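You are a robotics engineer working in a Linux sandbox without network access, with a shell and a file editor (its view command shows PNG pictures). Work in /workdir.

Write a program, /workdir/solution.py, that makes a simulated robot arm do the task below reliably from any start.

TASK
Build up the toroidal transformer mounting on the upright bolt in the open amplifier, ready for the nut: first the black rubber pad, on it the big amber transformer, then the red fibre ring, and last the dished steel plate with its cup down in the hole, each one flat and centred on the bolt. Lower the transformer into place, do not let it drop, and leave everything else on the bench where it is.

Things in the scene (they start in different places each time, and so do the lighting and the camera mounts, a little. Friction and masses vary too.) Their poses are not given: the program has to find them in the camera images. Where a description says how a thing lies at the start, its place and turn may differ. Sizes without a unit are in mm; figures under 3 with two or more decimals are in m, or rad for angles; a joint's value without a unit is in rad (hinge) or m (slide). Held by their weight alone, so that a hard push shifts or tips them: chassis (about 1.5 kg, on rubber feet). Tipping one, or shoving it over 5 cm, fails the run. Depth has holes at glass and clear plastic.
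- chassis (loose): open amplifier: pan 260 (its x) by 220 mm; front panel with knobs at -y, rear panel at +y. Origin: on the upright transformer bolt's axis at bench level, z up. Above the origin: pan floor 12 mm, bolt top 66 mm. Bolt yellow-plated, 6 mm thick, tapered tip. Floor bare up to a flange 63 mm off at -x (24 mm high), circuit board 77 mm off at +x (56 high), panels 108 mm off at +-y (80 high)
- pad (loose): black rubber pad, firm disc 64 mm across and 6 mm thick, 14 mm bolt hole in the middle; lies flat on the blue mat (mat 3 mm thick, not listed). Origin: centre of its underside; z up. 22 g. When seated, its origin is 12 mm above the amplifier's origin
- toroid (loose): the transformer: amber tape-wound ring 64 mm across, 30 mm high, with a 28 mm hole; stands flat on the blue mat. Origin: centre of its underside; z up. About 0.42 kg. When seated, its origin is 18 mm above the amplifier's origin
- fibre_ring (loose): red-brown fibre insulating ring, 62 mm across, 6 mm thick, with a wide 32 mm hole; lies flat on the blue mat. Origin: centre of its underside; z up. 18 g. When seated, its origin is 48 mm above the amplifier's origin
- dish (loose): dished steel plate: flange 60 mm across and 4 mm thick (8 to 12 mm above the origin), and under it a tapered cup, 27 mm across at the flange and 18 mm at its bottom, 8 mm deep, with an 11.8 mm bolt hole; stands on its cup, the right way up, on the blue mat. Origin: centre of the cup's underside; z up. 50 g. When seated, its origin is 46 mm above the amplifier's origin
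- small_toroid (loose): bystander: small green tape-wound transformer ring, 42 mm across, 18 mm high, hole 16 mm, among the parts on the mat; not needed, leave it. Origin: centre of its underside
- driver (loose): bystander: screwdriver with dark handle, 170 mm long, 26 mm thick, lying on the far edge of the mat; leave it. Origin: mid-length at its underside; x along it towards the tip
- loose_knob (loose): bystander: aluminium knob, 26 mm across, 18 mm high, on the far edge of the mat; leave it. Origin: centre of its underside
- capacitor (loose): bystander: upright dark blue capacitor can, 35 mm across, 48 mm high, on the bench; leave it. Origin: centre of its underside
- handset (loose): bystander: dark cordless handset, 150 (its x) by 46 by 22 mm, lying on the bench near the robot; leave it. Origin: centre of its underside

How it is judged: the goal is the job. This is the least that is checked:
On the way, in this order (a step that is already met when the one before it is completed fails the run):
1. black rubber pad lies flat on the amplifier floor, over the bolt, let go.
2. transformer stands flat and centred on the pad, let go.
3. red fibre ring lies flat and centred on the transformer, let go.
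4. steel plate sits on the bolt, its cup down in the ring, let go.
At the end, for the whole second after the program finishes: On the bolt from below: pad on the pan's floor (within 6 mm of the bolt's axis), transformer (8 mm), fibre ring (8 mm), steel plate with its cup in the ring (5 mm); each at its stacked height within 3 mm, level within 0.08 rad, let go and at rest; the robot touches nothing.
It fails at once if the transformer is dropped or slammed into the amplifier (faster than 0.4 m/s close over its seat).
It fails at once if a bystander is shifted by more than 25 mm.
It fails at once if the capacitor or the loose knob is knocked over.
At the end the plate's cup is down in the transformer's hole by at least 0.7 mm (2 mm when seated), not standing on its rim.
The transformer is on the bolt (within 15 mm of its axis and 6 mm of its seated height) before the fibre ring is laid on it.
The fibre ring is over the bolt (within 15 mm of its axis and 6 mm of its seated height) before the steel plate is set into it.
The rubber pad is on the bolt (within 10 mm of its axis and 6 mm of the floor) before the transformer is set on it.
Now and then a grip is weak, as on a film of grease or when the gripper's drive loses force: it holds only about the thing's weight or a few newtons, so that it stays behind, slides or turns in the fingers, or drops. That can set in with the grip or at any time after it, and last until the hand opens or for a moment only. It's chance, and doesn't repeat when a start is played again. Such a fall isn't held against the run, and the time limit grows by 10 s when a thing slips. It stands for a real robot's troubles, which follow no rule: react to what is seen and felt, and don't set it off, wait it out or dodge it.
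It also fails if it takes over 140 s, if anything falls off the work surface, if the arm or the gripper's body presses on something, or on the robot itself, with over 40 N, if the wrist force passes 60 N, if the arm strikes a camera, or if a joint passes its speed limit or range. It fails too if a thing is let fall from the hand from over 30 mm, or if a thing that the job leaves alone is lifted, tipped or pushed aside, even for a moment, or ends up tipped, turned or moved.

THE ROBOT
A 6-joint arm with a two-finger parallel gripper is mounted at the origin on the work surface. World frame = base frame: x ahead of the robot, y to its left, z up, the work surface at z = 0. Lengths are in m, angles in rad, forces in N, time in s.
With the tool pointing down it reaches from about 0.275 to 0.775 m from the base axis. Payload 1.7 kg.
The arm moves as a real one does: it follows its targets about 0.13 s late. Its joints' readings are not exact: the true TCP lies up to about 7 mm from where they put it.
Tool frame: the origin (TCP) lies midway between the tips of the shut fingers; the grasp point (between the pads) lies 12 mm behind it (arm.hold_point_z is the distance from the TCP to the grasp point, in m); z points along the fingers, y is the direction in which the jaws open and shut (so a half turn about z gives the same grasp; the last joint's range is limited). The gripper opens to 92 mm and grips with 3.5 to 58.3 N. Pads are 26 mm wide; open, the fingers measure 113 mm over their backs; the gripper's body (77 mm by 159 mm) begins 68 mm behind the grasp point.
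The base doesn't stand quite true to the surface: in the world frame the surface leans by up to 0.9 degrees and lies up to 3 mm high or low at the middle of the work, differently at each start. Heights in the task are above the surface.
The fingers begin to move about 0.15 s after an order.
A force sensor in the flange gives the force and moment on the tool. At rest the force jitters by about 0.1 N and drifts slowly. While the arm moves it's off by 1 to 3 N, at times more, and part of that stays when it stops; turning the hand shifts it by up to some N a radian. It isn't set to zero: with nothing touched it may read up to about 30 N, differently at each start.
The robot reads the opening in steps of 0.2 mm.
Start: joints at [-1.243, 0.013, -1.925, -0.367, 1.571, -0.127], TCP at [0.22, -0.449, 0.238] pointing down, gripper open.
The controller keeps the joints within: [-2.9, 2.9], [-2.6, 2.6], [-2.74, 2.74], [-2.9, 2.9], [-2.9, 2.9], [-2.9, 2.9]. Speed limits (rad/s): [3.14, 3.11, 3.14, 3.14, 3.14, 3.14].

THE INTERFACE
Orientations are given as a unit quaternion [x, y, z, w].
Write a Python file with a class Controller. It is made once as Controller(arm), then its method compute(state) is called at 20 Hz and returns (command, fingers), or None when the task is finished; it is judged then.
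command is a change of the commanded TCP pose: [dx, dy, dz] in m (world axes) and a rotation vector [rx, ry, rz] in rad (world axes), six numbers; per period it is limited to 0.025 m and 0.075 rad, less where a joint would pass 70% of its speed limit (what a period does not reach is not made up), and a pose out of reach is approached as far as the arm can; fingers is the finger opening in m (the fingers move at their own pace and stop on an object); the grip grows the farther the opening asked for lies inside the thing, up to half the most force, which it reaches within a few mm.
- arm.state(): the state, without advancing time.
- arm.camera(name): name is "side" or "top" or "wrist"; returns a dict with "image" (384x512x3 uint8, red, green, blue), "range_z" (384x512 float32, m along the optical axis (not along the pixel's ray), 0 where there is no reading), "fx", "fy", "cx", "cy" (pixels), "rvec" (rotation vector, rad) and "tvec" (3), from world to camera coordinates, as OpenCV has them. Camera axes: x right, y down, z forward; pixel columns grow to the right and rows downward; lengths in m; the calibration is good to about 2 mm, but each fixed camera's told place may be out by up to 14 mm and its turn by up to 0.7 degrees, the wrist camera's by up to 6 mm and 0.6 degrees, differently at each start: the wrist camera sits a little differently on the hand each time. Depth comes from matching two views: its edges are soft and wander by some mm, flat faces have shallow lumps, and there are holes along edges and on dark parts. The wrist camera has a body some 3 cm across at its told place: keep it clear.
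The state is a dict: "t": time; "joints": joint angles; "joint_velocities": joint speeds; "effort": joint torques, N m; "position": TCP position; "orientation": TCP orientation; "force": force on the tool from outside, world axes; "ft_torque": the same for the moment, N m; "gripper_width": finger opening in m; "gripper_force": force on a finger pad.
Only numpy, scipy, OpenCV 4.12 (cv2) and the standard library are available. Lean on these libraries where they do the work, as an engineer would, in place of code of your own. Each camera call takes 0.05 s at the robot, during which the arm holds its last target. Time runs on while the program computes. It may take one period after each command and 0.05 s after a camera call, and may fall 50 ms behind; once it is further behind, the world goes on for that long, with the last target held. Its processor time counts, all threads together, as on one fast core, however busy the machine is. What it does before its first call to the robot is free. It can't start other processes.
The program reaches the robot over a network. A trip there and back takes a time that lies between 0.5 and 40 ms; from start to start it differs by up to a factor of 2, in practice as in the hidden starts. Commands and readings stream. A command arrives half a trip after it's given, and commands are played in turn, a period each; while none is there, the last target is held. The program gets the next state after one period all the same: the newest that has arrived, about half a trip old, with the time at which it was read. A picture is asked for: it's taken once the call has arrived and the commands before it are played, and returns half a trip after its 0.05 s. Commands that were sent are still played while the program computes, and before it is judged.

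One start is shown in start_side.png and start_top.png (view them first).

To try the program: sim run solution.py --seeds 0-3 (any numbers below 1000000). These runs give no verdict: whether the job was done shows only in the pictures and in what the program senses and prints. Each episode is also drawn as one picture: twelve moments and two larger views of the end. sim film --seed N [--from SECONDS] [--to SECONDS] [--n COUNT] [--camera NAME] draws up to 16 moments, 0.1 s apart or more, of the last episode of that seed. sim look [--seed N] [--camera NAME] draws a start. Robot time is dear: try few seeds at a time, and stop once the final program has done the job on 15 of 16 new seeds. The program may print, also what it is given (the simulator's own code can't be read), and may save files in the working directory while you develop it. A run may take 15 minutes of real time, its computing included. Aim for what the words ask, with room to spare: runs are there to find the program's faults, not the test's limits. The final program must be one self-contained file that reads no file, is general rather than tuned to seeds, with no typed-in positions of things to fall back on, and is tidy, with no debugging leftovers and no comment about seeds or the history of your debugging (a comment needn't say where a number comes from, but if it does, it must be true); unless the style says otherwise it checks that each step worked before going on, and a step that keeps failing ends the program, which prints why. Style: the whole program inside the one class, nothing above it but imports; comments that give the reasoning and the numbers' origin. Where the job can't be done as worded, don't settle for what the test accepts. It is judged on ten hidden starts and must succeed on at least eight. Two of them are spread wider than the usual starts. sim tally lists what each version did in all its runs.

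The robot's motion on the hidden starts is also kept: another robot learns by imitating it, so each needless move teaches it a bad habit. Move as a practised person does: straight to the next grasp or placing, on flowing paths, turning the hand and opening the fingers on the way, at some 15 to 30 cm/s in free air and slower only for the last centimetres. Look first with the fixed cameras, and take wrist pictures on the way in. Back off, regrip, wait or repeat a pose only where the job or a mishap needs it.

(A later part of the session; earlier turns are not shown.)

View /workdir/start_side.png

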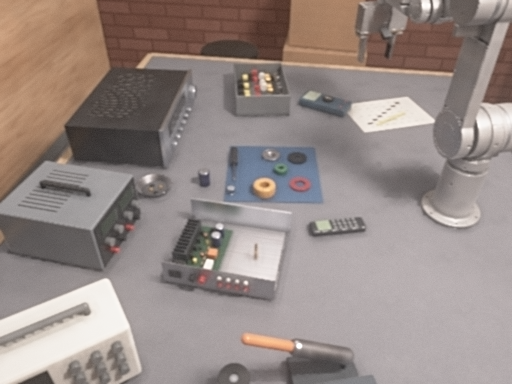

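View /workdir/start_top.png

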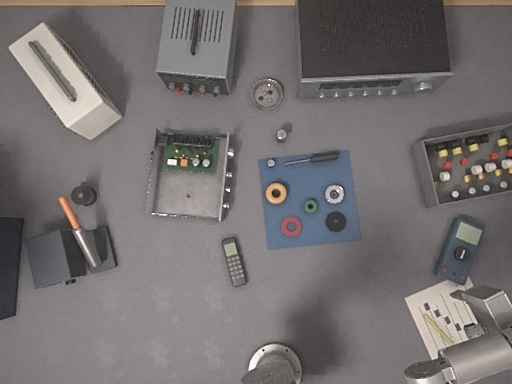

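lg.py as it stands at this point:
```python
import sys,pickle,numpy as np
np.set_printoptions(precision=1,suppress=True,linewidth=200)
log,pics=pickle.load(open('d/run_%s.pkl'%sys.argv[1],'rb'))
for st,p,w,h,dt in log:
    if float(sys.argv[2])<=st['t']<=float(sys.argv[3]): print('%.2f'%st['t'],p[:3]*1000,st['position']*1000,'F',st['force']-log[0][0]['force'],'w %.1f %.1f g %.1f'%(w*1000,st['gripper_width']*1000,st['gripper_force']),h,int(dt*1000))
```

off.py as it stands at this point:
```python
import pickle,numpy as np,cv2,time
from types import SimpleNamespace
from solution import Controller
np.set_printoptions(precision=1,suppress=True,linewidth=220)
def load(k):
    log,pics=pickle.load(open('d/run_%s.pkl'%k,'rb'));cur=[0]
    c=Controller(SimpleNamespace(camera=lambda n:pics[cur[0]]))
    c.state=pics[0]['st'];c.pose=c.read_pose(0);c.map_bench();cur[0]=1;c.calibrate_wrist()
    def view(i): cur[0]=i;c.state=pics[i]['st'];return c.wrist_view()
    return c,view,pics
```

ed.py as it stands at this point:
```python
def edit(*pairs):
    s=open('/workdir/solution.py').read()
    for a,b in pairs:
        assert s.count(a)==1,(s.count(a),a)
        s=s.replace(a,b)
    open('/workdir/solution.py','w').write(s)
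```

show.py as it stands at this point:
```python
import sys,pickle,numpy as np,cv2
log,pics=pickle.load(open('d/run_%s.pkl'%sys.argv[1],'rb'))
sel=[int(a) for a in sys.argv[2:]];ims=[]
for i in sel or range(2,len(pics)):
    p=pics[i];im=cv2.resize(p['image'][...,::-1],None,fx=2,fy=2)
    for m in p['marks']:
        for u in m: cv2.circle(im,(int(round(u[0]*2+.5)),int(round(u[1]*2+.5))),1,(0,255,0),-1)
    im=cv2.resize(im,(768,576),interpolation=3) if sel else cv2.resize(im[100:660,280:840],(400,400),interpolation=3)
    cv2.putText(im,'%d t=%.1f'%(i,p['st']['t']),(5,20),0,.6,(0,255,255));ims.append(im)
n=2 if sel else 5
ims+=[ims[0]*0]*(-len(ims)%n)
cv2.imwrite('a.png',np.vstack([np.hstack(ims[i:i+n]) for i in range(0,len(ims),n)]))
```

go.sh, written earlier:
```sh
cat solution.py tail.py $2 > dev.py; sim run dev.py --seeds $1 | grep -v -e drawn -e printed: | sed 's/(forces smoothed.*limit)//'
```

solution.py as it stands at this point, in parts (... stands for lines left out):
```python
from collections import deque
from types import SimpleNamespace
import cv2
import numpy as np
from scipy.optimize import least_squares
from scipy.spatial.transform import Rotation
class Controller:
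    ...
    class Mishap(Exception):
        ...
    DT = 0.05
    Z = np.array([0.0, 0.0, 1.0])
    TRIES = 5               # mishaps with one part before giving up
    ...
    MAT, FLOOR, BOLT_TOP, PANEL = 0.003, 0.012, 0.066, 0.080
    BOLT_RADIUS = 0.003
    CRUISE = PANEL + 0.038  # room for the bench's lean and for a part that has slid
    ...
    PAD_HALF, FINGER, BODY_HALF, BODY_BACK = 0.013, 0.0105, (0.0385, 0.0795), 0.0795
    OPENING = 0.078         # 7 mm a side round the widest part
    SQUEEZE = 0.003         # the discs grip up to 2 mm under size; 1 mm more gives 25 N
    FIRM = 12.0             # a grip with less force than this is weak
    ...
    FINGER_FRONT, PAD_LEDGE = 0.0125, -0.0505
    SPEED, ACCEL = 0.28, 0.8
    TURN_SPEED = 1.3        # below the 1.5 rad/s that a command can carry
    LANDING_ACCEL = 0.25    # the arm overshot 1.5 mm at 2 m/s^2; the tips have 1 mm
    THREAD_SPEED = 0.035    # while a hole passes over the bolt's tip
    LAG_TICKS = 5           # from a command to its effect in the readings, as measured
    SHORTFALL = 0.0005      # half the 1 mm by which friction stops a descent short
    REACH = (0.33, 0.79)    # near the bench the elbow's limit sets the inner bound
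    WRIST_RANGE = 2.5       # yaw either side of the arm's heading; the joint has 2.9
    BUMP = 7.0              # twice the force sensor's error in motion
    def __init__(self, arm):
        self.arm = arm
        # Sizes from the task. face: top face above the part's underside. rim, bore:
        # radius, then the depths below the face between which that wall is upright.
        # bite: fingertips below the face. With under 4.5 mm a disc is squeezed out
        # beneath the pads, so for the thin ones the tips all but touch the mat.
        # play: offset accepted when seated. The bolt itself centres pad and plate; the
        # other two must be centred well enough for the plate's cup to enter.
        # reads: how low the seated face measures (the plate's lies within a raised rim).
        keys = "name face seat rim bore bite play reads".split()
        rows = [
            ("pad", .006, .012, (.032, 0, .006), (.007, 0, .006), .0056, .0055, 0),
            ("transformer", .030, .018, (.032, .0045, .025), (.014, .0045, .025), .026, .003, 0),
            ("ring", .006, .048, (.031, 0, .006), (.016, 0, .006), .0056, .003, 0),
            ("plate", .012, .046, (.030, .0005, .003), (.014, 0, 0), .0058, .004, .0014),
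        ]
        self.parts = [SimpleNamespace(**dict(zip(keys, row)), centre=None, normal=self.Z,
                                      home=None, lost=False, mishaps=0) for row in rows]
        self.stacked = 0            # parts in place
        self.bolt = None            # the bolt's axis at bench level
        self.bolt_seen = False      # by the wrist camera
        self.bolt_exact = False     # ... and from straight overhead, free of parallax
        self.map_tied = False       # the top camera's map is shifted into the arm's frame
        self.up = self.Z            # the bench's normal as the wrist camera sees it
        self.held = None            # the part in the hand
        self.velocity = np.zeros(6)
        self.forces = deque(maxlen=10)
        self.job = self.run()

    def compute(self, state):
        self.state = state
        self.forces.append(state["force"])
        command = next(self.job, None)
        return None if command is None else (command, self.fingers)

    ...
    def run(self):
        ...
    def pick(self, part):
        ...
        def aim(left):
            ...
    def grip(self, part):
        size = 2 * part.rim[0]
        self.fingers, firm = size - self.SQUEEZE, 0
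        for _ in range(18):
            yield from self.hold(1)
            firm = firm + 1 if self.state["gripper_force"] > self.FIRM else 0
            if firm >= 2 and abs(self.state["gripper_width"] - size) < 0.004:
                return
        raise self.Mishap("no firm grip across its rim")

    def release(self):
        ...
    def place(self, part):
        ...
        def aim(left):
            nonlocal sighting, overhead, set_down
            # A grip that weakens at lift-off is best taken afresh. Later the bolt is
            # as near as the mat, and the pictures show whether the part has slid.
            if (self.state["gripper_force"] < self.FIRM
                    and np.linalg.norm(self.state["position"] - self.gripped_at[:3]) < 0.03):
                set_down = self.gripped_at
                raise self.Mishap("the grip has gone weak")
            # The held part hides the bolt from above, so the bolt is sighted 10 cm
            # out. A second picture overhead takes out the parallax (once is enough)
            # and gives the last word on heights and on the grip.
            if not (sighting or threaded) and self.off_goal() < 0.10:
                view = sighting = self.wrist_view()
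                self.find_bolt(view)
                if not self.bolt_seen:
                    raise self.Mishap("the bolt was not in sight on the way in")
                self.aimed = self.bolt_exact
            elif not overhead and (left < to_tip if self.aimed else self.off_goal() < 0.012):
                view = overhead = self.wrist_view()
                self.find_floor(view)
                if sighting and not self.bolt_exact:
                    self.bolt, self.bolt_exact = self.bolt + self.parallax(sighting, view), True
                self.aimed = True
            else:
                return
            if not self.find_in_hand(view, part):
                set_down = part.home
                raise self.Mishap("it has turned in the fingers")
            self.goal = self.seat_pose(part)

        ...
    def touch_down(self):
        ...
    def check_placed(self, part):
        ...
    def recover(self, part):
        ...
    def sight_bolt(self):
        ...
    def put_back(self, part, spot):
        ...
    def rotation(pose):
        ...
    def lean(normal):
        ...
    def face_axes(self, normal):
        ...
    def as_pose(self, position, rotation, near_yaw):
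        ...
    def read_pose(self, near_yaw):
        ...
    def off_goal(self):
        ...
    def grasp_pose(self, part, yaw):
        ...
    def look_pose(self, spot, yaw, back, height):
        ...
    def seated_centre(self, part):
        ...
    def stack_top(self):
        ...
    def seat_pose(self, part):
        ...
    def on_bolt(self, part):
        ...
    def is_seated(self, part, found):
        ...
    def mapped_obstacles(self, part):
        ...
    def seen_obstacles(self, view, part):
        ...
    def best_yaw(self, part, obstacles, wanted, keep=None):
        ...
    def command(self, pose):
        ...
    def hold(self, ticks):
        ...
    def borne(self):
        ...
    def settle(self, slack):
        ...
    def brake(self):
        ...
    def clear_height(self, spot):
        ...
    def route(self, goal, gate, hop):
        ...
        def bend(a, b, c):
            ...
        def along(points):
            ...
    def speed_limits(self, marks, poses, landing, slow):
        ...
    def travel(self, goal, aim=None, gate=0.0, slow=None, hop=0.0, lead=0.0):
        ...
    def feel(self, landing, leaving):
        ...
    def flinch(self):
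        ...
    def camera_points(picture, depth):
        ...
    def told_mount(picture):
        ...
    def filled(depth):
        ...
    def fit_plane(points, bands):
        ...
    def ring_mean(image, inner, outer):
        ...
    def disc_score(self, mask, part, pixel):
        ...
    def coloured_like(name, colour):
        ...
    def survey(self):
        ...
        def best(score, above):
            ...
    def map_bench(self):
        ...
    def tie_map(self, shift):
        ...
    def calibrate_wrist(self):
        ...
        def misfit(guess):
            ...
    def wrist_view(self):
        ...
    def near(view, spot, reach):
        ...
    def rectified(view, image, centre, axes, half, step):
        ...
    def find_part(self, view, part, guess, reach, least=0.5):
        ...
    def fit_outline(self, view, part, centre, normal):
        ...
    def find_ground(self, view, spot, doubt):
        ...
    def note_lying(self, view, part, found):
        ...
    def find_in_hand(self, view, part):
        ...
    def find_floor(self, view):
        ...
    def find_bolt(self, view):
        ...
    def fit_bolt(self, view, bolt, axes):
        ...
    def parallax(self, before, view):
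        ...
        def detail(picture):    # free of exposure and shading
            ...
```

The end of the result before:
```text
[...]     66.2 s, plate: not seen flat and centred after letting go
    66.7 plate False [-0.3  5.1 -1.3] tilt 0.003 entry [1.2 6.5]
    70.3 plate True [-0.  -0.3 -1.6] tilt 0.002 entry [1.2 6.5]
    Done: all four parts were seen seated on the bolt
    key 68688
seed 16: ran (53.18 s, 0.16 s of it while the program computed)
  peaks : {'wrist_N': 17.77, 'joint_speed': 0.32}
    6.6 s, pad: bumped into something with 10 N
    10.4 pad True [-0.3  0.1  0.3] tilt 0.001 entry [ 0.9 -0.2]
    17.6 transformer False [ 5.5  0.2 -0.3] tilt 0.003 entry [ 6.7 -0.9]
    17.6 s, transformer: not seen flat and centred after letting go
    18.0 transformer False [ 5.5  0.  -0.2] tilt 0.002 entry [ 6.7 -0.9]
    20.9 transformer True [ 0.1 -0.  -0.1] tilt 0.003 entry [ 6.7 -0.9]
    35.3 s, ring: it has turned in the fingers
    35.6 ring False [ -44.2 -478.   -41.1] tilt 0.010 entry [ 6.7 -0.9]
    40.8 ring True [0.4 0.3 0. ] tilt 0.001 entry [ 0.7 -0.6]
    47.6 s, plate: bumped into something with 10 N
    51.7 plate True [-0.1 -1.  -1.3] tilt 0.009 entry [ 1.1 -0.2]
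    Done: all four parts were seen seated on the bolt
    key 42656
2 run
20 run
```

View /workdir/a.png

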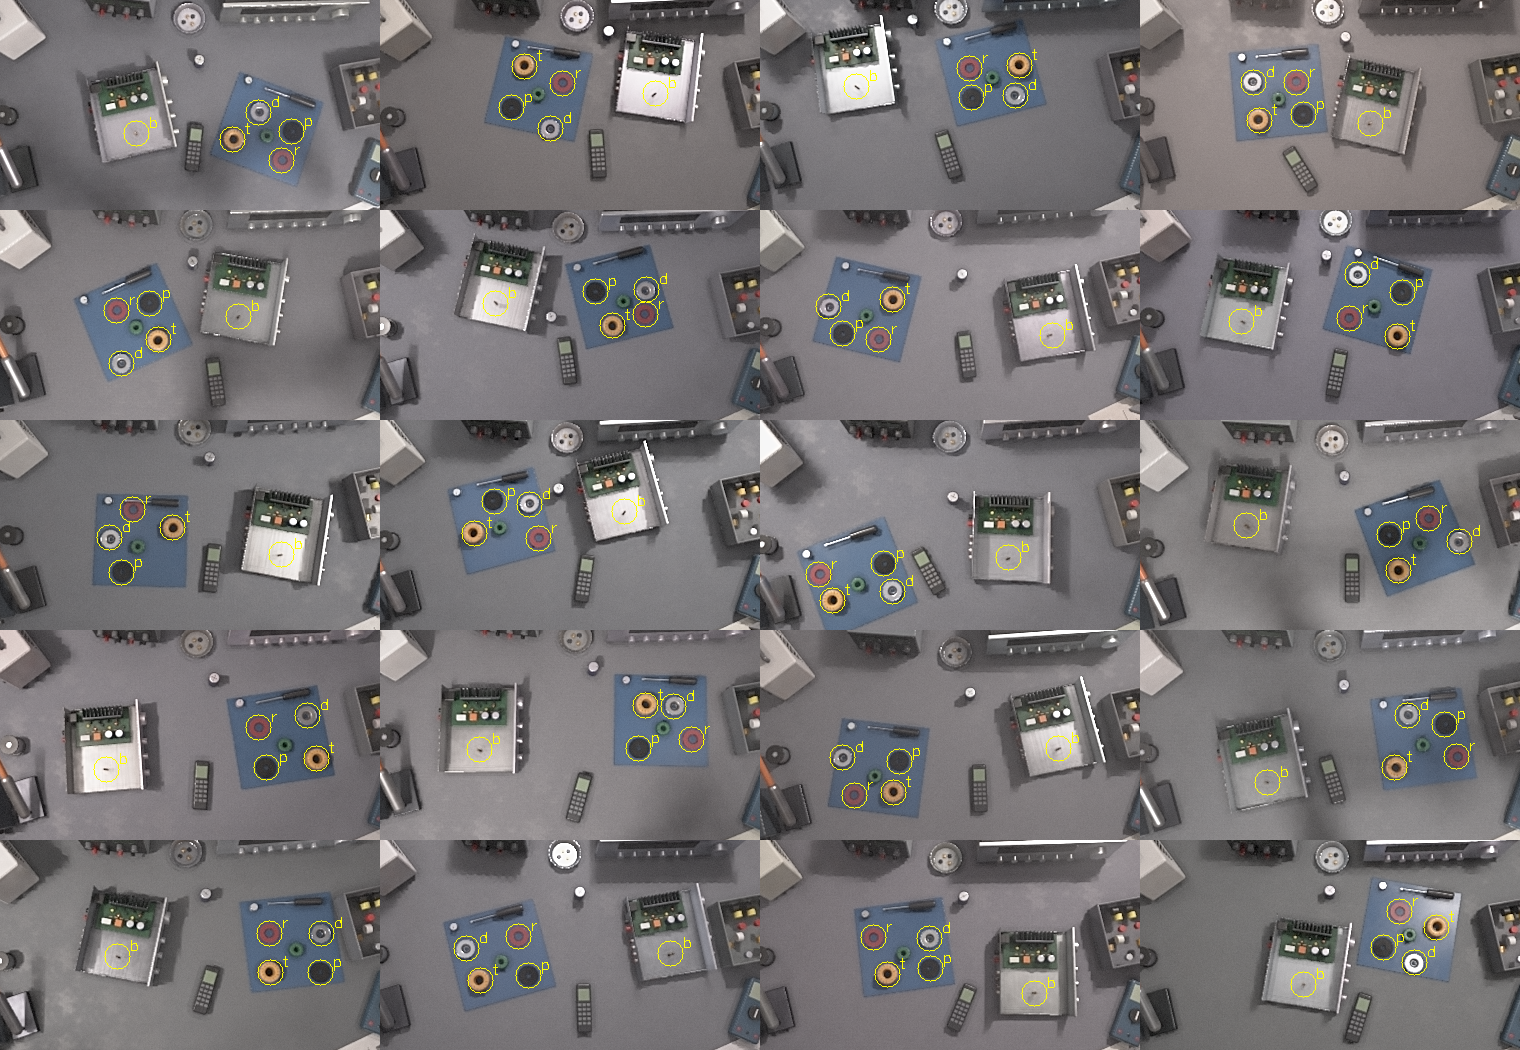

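```bash
cd /workdir; for r in "14.3 15.1" "17.4 18.1" "34.1 34.8"; do python3 lg.py 68688 $r | cut -d']' -f2-; echo; done
python3 - <<'E'
from off import *
import glob,os
for i,f in enumerate(sorted(glob.glob('d/run*.pkl'),key=os.path.getmtime)[-20:]):
    s,v,pics=load(f[6:-4]);print(f[6:-4],open(f[:-3]+'txt').readline()[12:-1],'room',np.array([s.best_yaw(p,s.mapped_obstacles(p),.01)[1] for p in s.parts])*1000,'r',[int(1000*np.hypot(*q[:2])) for q in [p.centre for p in s.parts]+[s.bolt]])
log,_=pickle.load(open('d/run_66784.pkl','rb'))
T=np.array([l[0]['t'] for l in log]);P=np.array([l[0]['position'] for l in log]);V=np.linalg.norm(np.diff(P,axis=0),axis=1)/np.maximum(np.diff(T),1e-3)
im=np.full((420,1700,3),255,'u1')
cv2.polylines(im,[np.c_[T[1:]*52,400-V*1200].astype('i4')],0,(200,0,0));cv2.polylines(im,[np.c_[T*52,400-P[:,2]*1500].astype('i4')],0,(0,0,200));cv2.imwrite('a.png',im)
E
```

View /workdir/a.png

```text
 [450.6 208.    0.1] F [-1.7 -0.1  0.1] w 61.0 70.6 g 0.0 None 0
 [450.7 208.1   0.1] F [-1.8  0.1  0.1] w 61.0 64.5 g 5.6 None 0
 [450.7 208.1   0.1] F [-1.6 -0.  -0.2] w 61.0 62.7 g 29.2 None 0
 [450.7 208.1   0.1] F [-1.5  0.1 -0.2] w 61.0 62.5 g 29.2 pad 4
 [450.7 208.1   0.1] F [-1.4  0.1 -0.1] w 61.0 62.5 g 29.2 pad 1
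 [450.8 208.1   0.2] F [-1.3  0.   0.2] w 61.0 62.5 g 16.4 pad 0
 [450.7 208.1   0.2] F [-1.4  0.   0.2] w 61.0 63.2 g 8.7 pad 0
 [450.4 208.    0.5] F [-1.1  0.4 -0.7] w 61.0 63.7 g 8.1 pad 0
 [449.9 207.9   2.6] F [-1.2  0.4 -0.9] w 61.0 63.7 g 8.1 pad 0
 [450.5 208.1   7.4] F [-1.  -0.8  0.1] w 61.0 63.7 g 8.1 pad 0
 [452.  208.5  12.7] F [-0.7  0.3  1.4] w 61.0 63.7 g 8.1 pad 0
 [453.1 208.8  16.3] F [-0.7 -0.   0.6] w 61.0 63.7 g 8.0 pad 0
 [453.1 208.8  17.3] F [-1.7 -0.   0.5] w 61.0 63.7 g 8.0 pad 0
 [452.5 208.6  16.8] F [-0.9 -0.1 -0.1] w 61.0 63.7 g 8.0 pad 0
 [451.8 208.5  16.4] F [-0.7 -0.2  0. ] w 61.0 63.7 g 8.1 pad 0
 [451.5 208.4  16.1] F [-1.  -0.1  0.1] w 61.0 63.7 g 8.1 pad 0
 [451.4 208.3  16. ] F [-0.5  0.3  0.9] w 61.0 63.7 g 8.0 pad 0

 [450.  207.8  -0.2] F [-1.4 -0.3  0.2] w 61.0 64.5 g 5.8 None 0
 [450.1 207.8  -0.2] F [-1.6 -0.3  0.2] w 61.0 62.7 g 29.2 None 0
 [450.2 207.8  -0.2] F [-1.2 -0.1  0.4] w 61.0 62.5 g 29.2 pad 3
 [450.2 207.8  -0.1] F [-1.1 -0.3  0.2] w 61.0 62.5 g 29.2 pad 0
 [450.2 207.8  -0.1] F [-1.3 -0.1  0.5] w 61.0 62.7 g 12.5 pad 0
 [450.2 207.8  -0.1] F [-1.3 -0.1  0.1] w 61.0 63.0 g 6.4 pad 0
 [450.  207.8   0.4] F [-1.   0.1 -0.3] w 61.0 62.0 g 6.9 pad 0
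 [449.6 207.6   2.7] F [-1.3 -0.2 -1.1] w 61.0 62.0 g 6.7 pad 0
 [450.3 207.8   7.5] F [-1.1  0.2 -0.7] w 61.0 62.0 g 6.6 pad 0
 [451.7 208.3  12.9] F [-1.3  0.3  1. ] w 61.0 62.0 g 6.6 pad 0
 [452.8 208.6  16.4] F [-0.9  0.2  0.9] w 61.0 62.0 g 6.6 pad 0
 [452.8 208.6  17.4] F [-0.9  0.8  0.6] w 61.0 62.0 g 6.6 pad 0
 [452.1 208.4  16.8] F [-0.9  0.7  0.5] w 61.0 62.0 g 6.6 pad 1
 [451.5 208.2  16.4] F [-1.1  0.5  0.8] w 61.0 62.0 g 6.6 pad 0

 [ 511.4 -126.3   14.8] F [-1.2 -0.8  1.2] w 61.0 78.0 g 0.0 None 0
 [ 511.5 -126.4   14.9] F [-1.2 -0.4  0.7] w 61.0 77.7 g 0.0 None 0
 [ 511.6 -126.5   15. ] F [-1.  -0.2  1. ] w 61.0 70.6 g 0.0 None 0
 [ 511.7 -126.4   15. ] F [-1.6  0.3  1.2] w 61.0 64.5 g 21.9 None 0
 [ 511.7 -126.4   15. ] F [-1.4  0.4  2.5] w 61.0 64.2 g 29.1 transformer 38
 [ 511.7 -126.4   14.9] F [-1.1  0.5  0.9] w 61.0 62.7 g 1.6 transformer 0
 [ 511.6 -126.5   14.8] F [-2.2 -1.2  1.5] w 61.0 62.2 g 29.1 transformer 0
 [ 511.7 -126.5   14.8] F [-2.3 -1.4  1.1] w 61.0 62.2 g 29.1 transformer 0
 [ 511.6 -126.5   14.8] F [-1.5 -1.8  2. ] w 61.0 62.2 g 29.1 transformer 0
 [ 511.5 -126.4   14.8] F [-0.  -1.2  1.1] w 61.0 62.2 g 29.1 transformer 0
 [ 511.3 -126.3   14.8] F [ 0.3 -0.8 -0.6] w 61.0 62.2 g 29.1 transformer 0
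 [ 511.3 -126.3   15. ] F [ 0.3 -0.3 -1.6] w 61.0 62.2 g 29.1 transformer 0
 [ 511.2 -126.3   15.2] F [-0.2 -0.1 -1.7] w 61.0 62.2 g 29.1 transformer 0

58056 {'pad': 1.42, 'transformer': 1.35, 'ring': 1.4, 'plate': 1.43, 'bolt': 1.96} room [10. 10. 10. 10.] r [582, 472, 485, 586, 500]
88432 {'pad': 1.17, 'transformer': 1.39, 'ring': 1.48, 'plate': 1.32, 'bolt': 2.18} room [10. 10. 10. 10.] r [603, 709, 639, 503, 637]
8512 {'pad': 1.36, 'transformer': 1.42, 'ring': 1.49, 'plate': 1.43, 'bolt': 1.71} room [10. 10. 10. 10.] r [560, 681, 653, 590, 670]
60648 {'pad': 1.4, 'transformer': 1.29, 'ring': 1.43, 'plate': 1.39, 'bolt': 1.94} room [10. 10. 10. 10.] r [534, 556, 642, 681, 507]
29936 {'pad': 1.33, 'transformer': 1.4, 'ring': 1.48, 'plate': 1.3, 'bolt': 1.25} room [10. 10. 10. 10.] r [610, 490, 627, 473, 549]
12688 {'pad': 1.09, 'transformer': 1.36, 'ring': 1.45, 'plate': 1.38, 'bolt': 1.27} room [10. 10. 10. 10.] r [636, 529, 596, 670, 645]
20416 {'pad': 1.38, 'transformer': 1.38, 'ring': 1.46, 'plate': 1.26, 'bolt': 1.34} room [10. 10. 10. 10.] r [606, 616, 524, 698, 544]
7360 {'pad': 1.36, 'transformer': 1.3, 'ring': 1.43, 'plate': 1.47, 'bolt': 1.59} room [10. 10. 10. 10.] r [661, 517, 543, 687, 607]
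23248 {'pad': 1.36, 'transformer': 1.33, 'ring': 1.33, 'plate': 1.44, 'bolt': 1.6} room [10. 10. 10. 10.] r [465, 533, 625, 574, 500]
31920 {'pad': 1.12, 'transformer': 1.33, 'ring': 1.33, 'plate': 1.42, 'bolt': 1.63} room [10. 10. 10. 10.] r [701, 629, 535, 651, 612]
77552 {'pad': 1.45, 'transformer': 1.26, 'ring': 1.34, 'plate': 1.39, 'bolt': 2.25} room [10. 10. 10. 10.] r [513, 516, 605, 426, 488]
10560 {'pad': 1.19, 'transformer': 1.4, 'ring': 1.49, 'plate': 1.28, 'bolt': 2.12} room [10. 10. 10. 10.] r [573, 470, 657, 632, 670]
20480 {'pad': 1.35, 'transformer': 1.24, 'ring': 1.46, 'plate': 1.46, 'bolt': 2.22} room [10. 10. 10. 10.] r [485, 573, 597, 683, 553]
52032 {'pad': 1.27, 'transformer': 1.41, 'ring': 1.44, 'plate': 1.46, 'bolt': 1.5} room [10. 10. 10. 10.] r [532, 664, 631, 697, 582]
66128 {'pad': 1.37, 'transformer': 1.37, 'ring': 1.42, 'plate': 1.29, 'bolt': 1.68} room [10. 10. 10. 10.] r [533, 451, 519, 637, 601]
76176 {'pad': 1.15, 'transformer': 1.38, 'ring': 1.45, 'plate': 1.44, 'bolt': 2.06} room [10. 10. 10. 10.] r [680, 491, 612, 663, 478]
49360 {'pad': 1.3, 'transformer': 1.36, 'ring': 1.46, 'plate': 1.45, 'bolt': 1.53} room [10. 10. 10. 10.] r [601, 519, 636, 704, 586]
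27390 {'pad': 1.38, 'transformer': 1.35, 'ring': 1.48, 'plate': 1.41, 'bolt': 2.05} room [10. 10. 10. 10.] r [476, 519, 602, 629, 612]
39336 {'pad': 1.34, 'transformer': 1.39, 'ring': 1.47, 'plate': 1.46, 'bolt': 1.73} room [10. 10. 10. 10.] r [509, 525, 655, 603, 489]
44816 {'pad': 1.41, 'transformer': 0.98, 'ring': 1.1, 'plate': 1.31, 'bolt': 1.52} room [10. 10. 10. 10.] r [583, 695, 708, 571, 457]
```

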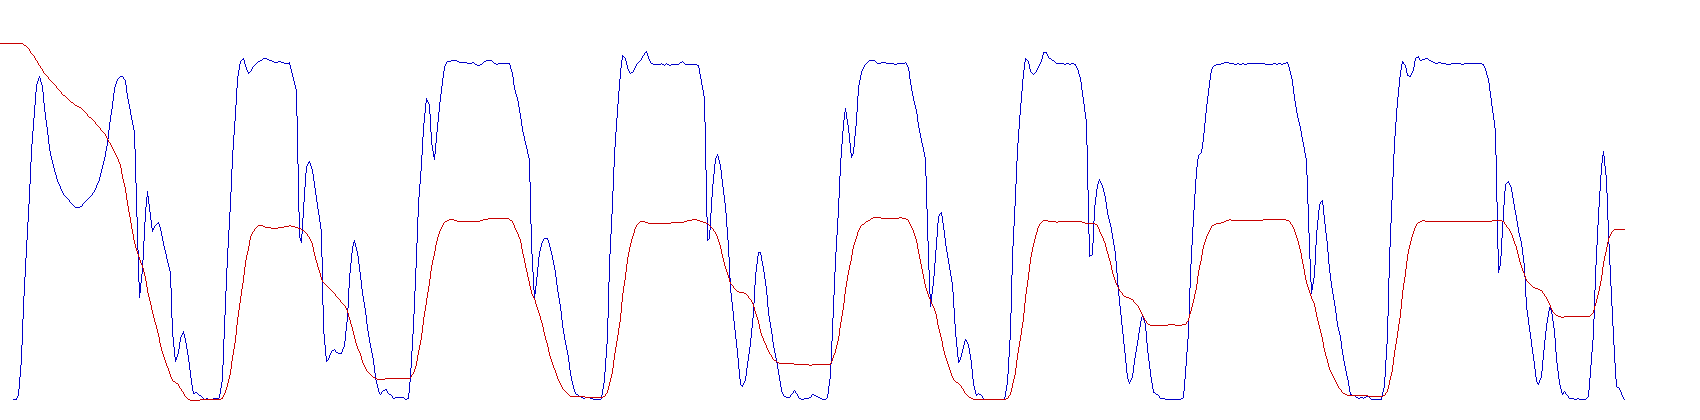

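```bash
cd /workdir; python3 - <<'E'
from ed import edit
edit(('TRIES = 5 ','TRIES = 6 '),
('''        self.forces = deque(maxlen=10)
''','''        self.forces = deque(maxlen=10)
        self.grips = deque(maxlen=2)    # one low reading is only the part bedding in
'''),
('''        self.forces.append(state["force"])
''','''        self.forces.append(state["force"])
        self.grips.append(state["gripper_force"])
'''),
('''if (self.state["gripper_force"] < self.FIRM''','''if (max(self.grips) < self.FIRM'''),
('self.fingers, firm = size - self.SQUEEZE, 0','self.fingers = size - self.SQUEEZE'),
('''            firm = firm + 1 if self.state["gripper_force"] > self.FIRM else 0
            if firm >= 2 and''','''            if min(self.grips) > self.FIRM and'''),
)
E
sh go.sh 22,25,28,29,39; grep -h -e 'room [^1]' -e NONE -e parallax -e 'rough F' $(ls -t d/run*.txt | head -5) | grep -v 'room 3.0'; grep -h '#' $(ls -t d/run*.txt | head -5) | awk '{print $4,$3}' | sort -n | head -5; python3 show.py 23248
```

View /workdir/a.png

```text
seed 22: ran (33.02 s, 0.07 s of it while the program computed)
  peaks : {'wrist_N': 6.12, 'joint_speed': 0.26}
    8.0 pad True [-0.7  0.   0.2] tilt 0.001 entry [-0.2 -1.1]
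    16.4 transformer True [ 0.3 -0.3 -0.1] tilt 0.002 entry [ 1.1 -0.2]
    23.2 ring True [ 0.  -0.3  0.1] tilt 0.001 entry [ 1.  -0.1]
    31.6 plate True [-0.3  0.6 -1.5] tilt 0.001 entry [ 1.1 -0.2]
    Done: all four parts were seen seated on the bolt
    key 8512
seed 25: ran (38.09 s, 0.07 s of it while the program computed)
  peaks : {'wrist_N': 5.48, 'joint_speed': 0.27}
    10.4 pad True [-0.2  0.   0. ] tilt 0.002 entry [-0.6 -0.6]
    18.9 transformer True [ 0.2  0.2 -0.3] tilt 0.003 entry [ 1.1 -0.1]
    26.8 ring True [0. 0. 0.] tilt 0.001 entry [ 0.9 -0.4]
    36.7 plate True [-0.  -0.5 -1.6] tilt 0.003 entry [ 0.9 -0.9]
    Done: all four parts were seen seated on the bolt
    key 20416
seed 28: ran (32.07 s, 0.12 s of it while the program computed)
  peaks : {'wrist_N': 6.36, 'joint_speed': 0.28}
    9.3 pad True [-0.5 -0.8 -0. ] tilt 0.002 entry [ 0.3 -0.3]
    17.5 transformer True [ 0.5 -0.5 -0.3] tilt 0.004 entry [ 1.2 -0.2]
    23.7 ring True [-0.3 -0.3  0. ] tilt 0.000 entry [ 1.1 -0.3]
    30.6 plate True [-0.4 -1.5 -1.5] tilt 0.008 entry [ 1.  -0.4]
    Done: all four parts were seen seated on the bolt
    key 31920
seed 29: ran (34.43 s, 0.07 s of it while the program computed)
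  peaks : {'wrist_N': 23.21, 'joint_speed': 0.38}
    8.6 pad True [-0.2 -1.5 -0. ] tilt 0.001 entry [-0.1 -1.1]
    17.3 transformer True [ 0.  -0.3 -0.2] tilt 0.000 entry [ 1.  -0.3]
    25.6 ring True [ 0.3 -0.3 -0. ] tilt 0.002 entry [ 1.  -0.5]
    33.0 plate True [ 0.6 -1.2 -1.6] tilt 0.001 entry [ 1.3 -0.7]
    Done: all four parts were seen seated on the bolt
    key 77552
seed 39: ran (31.11 s, 0.07 s of it while the program computed)
  peaks : {'wrist_N': 10.67, 'joint_speed': 0.31}
    7.7 pad True [-0.3 -0.2 -0. ] tilt 0.002 entry [ 0.3 -0.2]
    15.6 transformer True [-0.3 -0.3 -0.2] tilt 0.003 entry [ 1.7 -0.6]
    22.5 ring True [ 0.  -0.2 -0.1] tilt 0.002 entry [ 1.6 -0.1]
    29.7 plate True [-0.5 -1.2 -1.6] tilt 0.004 entry [1.7 0.1]
    Done: all four parts were seen seated on the bolt
    key 44816
5 run
6.11    parallax [ 1.1 -0.4 -0. ]
8.82    parallax [-0.3  0.7  0. ]
6.99    parallax [-1.3  1.1 -0. ]
6.38    parallax [ 0.7 -0.2 -0. ]
7.70    parallax [-0.1  1.1 -0. ]
0.68 plate
0.69 plate
0.7 plate
0.7 plate
0.71 plate
Traceback (most recent call last):
  File "/workdir/show.py", line 11, in <module>
    ims+=[ims[0]*0]*(-len(ims)%n)
          ~~~^^^
IndexError: list index out of range
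```

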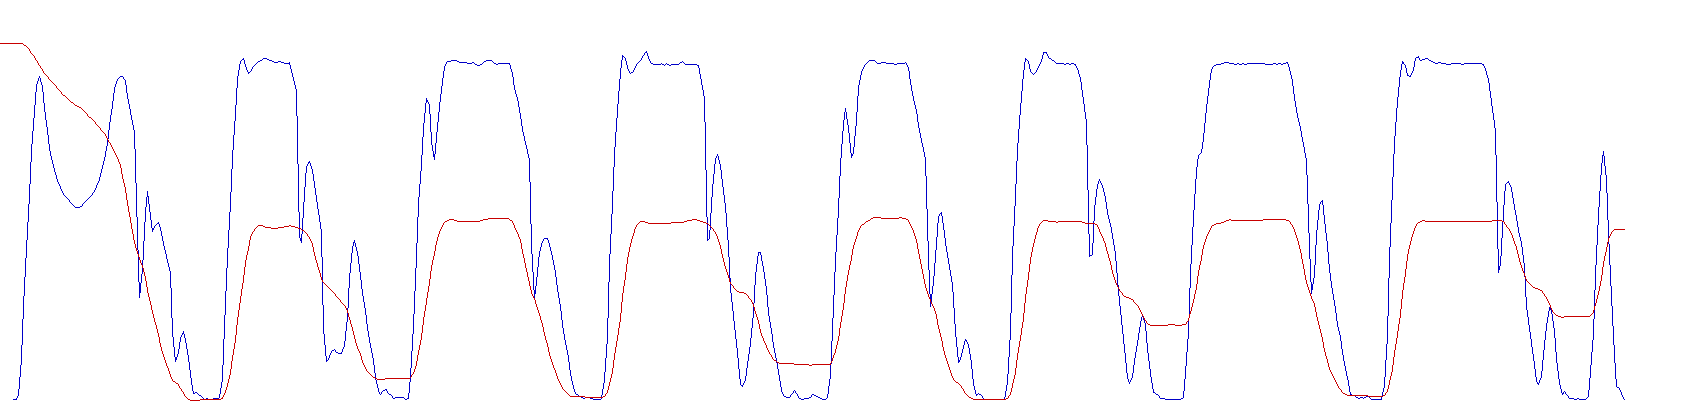

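```bash
cd /workdir; cat > pk.py <<'E'
import pickle,numpy as np,sys,os
from scipy.ndimage import median_filter
log,_=pickle.load(open('d/run_%s.pkl'%sys.argv[1],'rb'));F=np.array([l[0]['force'] for l in log]);i=np.linalg.norm(F-median_filter(F,(41,1)),axis=1).argmax();t=log[i][0]['t']
os.system('python3 lg.py %s %f %f'%(sys.argv[1],t-.7,t+.4))
for l in open('d/run_%s.txt'%sys.argv[1]):
    if t-2<float(l.split()[0])<t+.5:print(l,end='')
E
python3 pk.py 77552; python3 pk.py 44816; python3 -c "
import pickle,cv2
p=pickle.load(open('d/run_23248.pkl','rb'))[1][0];cv2.imwrite('a.png',cv2.resize(p['image'][140:260,150:290,::-1],None,fx=7,fy=7,interpolation=2))"
```

View /workdir/a.png

```text
3.88 [452.9 235.1  10. ] [454.1 234.9  28. ] F [-1.1  0.9  0.5] w 78.0 78.0 g 0.0 None 27
4.01 [453.1 235.2  10.1] [452.9 234.5  14.9] F [-1.   0.3 -0.7] w 78.0 78.0 g 0.0 None 0
4.06 [453.3 235.3   8.1] [452.3 234.2  11.9] F [-0.8  1.4 -0.9] w 78.0 78.0 g 0.0 None 0
4.11 [453.4 235.4   4.7] [452.3 234.2  11. ] F [-1.1  0.9  0. ] w 78.0 78.0 g 0.0 None 0
4.16 [453.5 235.4   2.1] [452.8 234.8  11.4] F [-1.1  1.   0.5] w 78.0 78.0 g 0.0 None 0
4.21 [453.6 235.4   0.2] [453.4 235.6  11.5] F [-0.7  1.1  0.6] w 78.0 78.0 g 0.0 None 0
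4.26 [453.6 235.4  -1.2] [453.8 236.2  10.2] F [-1.6  1.   2.1] w 78.0 78.0 g 0.0 None 0
4.31 [453.6 235.4  -1.7] [453.5 236.5   7.3] F [-0.8  1.6  1.3] w 78.0 78.0 g 0.0 None 0
4.36 [453.6 235.4  -2.1] [452.8 236.5   3.8] F [-1.3  1.4  0.4] w 78.0 78.0 g 0.0 None 0
4.41 [453.6 235.4  -2.2] [452.2 236.4   0.7] F [-1.4  1.6 -0.6] w 78.0 78.0 g 0.0 None 0
4.46 [453.6 235.4  -2.4] [451.9 236.3  -1.3] F [-1.6  1.3 -0.5] w 78.0 78.0 g 0.0 None 0
4.51 [453.6 235.4  -2.4] [452.  236.3  -2. ] F [-12.5  -0.1  15.7] w 61.0 78.0 g 7.6 None 0
4.56 [453.6 235.4  -2.4] [452.1 236.3  -2.1] F [-18.   -1.6  19.4] w 61.0 78.2 g 9.5 None 0
4.61 [453.6 235.4  -2.4] [452.2 236.3  -2. ] F [-9.5  0.6 11.3] w 61.0 78.2 g 5.4 None 0
4.66 [453.6 235.4  -2.4] [452.5 236.4  -1.8] F [-2.   1.6  0.5] w 61.0 78.0 g 0.4 None 0
4.71 [453.6 235.4  -2.4] [452.9 236.3  -1.7] F [-1.2  0.9 -0. ] w 61.0 76.0 g 0.0 None 0
4.76 [453.6 235.4  -2.4] [453.1 236.1  -1.8] F [-1.3  0.8 -0. ] w 61.0 67.9 g 0.0 None 0
4.81 [453.6 235.4  -2.4] [453.3 235.9  -1.8] F [-1.5  1.5  0.8] w 61.0 63.5 g 3.1 None 0
4.86 [453.6 235.4  -2.4] [453.4 235.8  -1.8] F [-1.6  1.3  1.1] w 61.0 62.2 g 24.2 None 0
4.91 [453.6 235.4  -0.4] [453.5 235.7  -1.8] F [-1.3  1.2  0.8] w 61.0 61.7 g 28.9 pad 1
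4.96 [453.6 235.4   3.6] [453.5 235.5  -1.8] F [-1.3  1.2  0.7] w 61.0 61.7 g 29.1 pad 0
3.21 #2 pad 1.0 at [452.7 235.1   3.5] d [-3.2 -0.9 -5.5] tool [-10.7 -14.9 124. ] n [-0.4 -1.7] edge [-1.2 -0.9]
3.21    yaw -0.72 room 3.0
3.88 #3 pad 1.0 at [453.6 235.4   3.7] d [0.9 0.3 0.2] tool [-0.6 -0.5 21.3] n [-0.7 -0.5] edge [0.9 0.3]
4.51    settle 0.00 [0. 0. 0.] miss [-1.5  0.8 -0.2] F [-11.3  -1.   15.3]
4.91    grip pad 61.7 28.9 bite 5.5 F [-0.2  0.3  0.4]
14.78 [441.4 103.1  21.4] [441.1 102.9  23.7] F [-1.3 -1.1 -3.7] w 61.0 64.2 g 29.1 transformer 0
14.82 [441.4 103.1  21.4] [441.  102.9  22.7] F [-1.6 -1.2 -4. ] w 61.0 64.2 g 29.1 transformer 0
14.88 [441.4 103.1  21.4] [441.1 102.9  22.2] F [-1.4 -1.  -3.7] w 61.0 64.2 g 29.2 transformer 0
14.93 [441.6 103.4  20.9] [441.2 102.9  22.1] F [-1.3 -1.2 -3.8] w 61.0 64.2 g 29.1 transformer 0
14.97 [441.6 103.4  20.9] [441.3 102.9  22.2] F [-1.3 -1.  -3.3] w 61.0 64.2 g 29.1 transformer 0
15.03 [441.6 103.4  20.9] [441.4 102.9  22.2] F [-1.2 -1.2 -3.6] w 61.0 64.2 g 29.1 transformer 0
15.07 [441.6 103.4  20.9] [441.4 103.   22.1] F [-1.2 -0.8 -3.4] w 61.0 64.2 g 29.2 transformer 0
15.12 [441.6 103.4  20.8] [441.3 103.1  21.8] F [-1.4 -0.8 -3.6] w 61.0 64.2 g 29.1 transformer 1
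15.18 [441.6 103.4  20.6] [441.1 103.1  21.4] F [-1.5 -0.7 -4. ] w 61.0 64.2 g 29.1 transformer 0
15.22 [441.6 103.4  20.5] [441.  103.1  21.2] F [-1.3 -0.9 -3.8] w 61.0 64.2 g 29.1 transformer 0
15.28 [441.6 103.4  20.3] [441.  103.1  21.1] F [-1.8 -0.6 -2.8] w 61.0 64.2 g 29.2 transformer 0
15.32 [441.6 103.4  20.3] [441.  103.1  21.1] F [-4.2 -0.6 -0.1] w 78.0 64.2 g 29.1 None 0
15.38 [441.6 103.4  20.3] [441.  103.1  21. ] F [-6.9 -1.2  3.1] w 78.0 64.2 g 29.2 None 0
15.43 [441.6 103.4  20.3] [441.1 103.1  20.9] F [-8.9 -1.4  5.8] w 78.0 64.2 g 29.2 None 0
15.47 [441.6 103.4  20.3] [441.1 103.1  20.9] F [-10.   -1.5   7.1] w 78.0 64.2 g 29.2 None 0
15.53 [441.6 103.4  20.3] [441.2 103.1  20.9] F [-1.5 -1.  -0.2] w 78.0 66.2 g 0.0 None 0
15.57 [441.6 103.4  20.3] [441.8 103.2  21.2] F [-1.8 -0.5  0.2] w 78.0 73.3 g 0.0 None 0
15.62 [441.6 103.4  22.3] [442.2 103.2  21.4] F [-1.8 -0.5  0.4] w 78.0 76.3 g 0.0 None 32
15.76 [441.6 103.4  26.3] [442.2 103.3  21.3] F [-1.8 -0.8 -0.3] w 78.0 78.0 g 0.0 None 0
15.81 [441.6 103.4  32.3] [442.3 103.2  21.4] F [-1.9 -0.7 -0.1] w 78.0 78.0 g 0.0 None 0
15.86 [441.6 103.4  40.3] [442.  103.2  21.2] F [-1.8 -0.8 -0.6] w 78.0 78.0 g 0.0 None 0
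13.94    floor [ 0.1 -0.1  0.2] [ 0.2 -0.1]
13.94 #9 transformer 0.9 at [443.2 101.5  99.2] d [ 0.3  0.2 -0. ] tool [  0.8   0.1 -25.4] n [ 0.3 -0.1] edge [ 0.3 -1.8]
15.12    settle 0.30 [ 0.2  0.2 -0.4] miss [-0.1 -0.1  0.4] F [0.  0.9 0. ]
15.32    release miss [-0.4 -0.  -0.3] F [-2.7  1.1  3.5]
15.62 #10 transformer 0.91 at [441.5 103.5  46.6] d [-0.3 -0.3 -0.2] tool [  0.1  -0.9 -25.1] n [0.3 0. ] edge [-0.3 -0.3]
15.62    yaw 1.32 room 10.0
```

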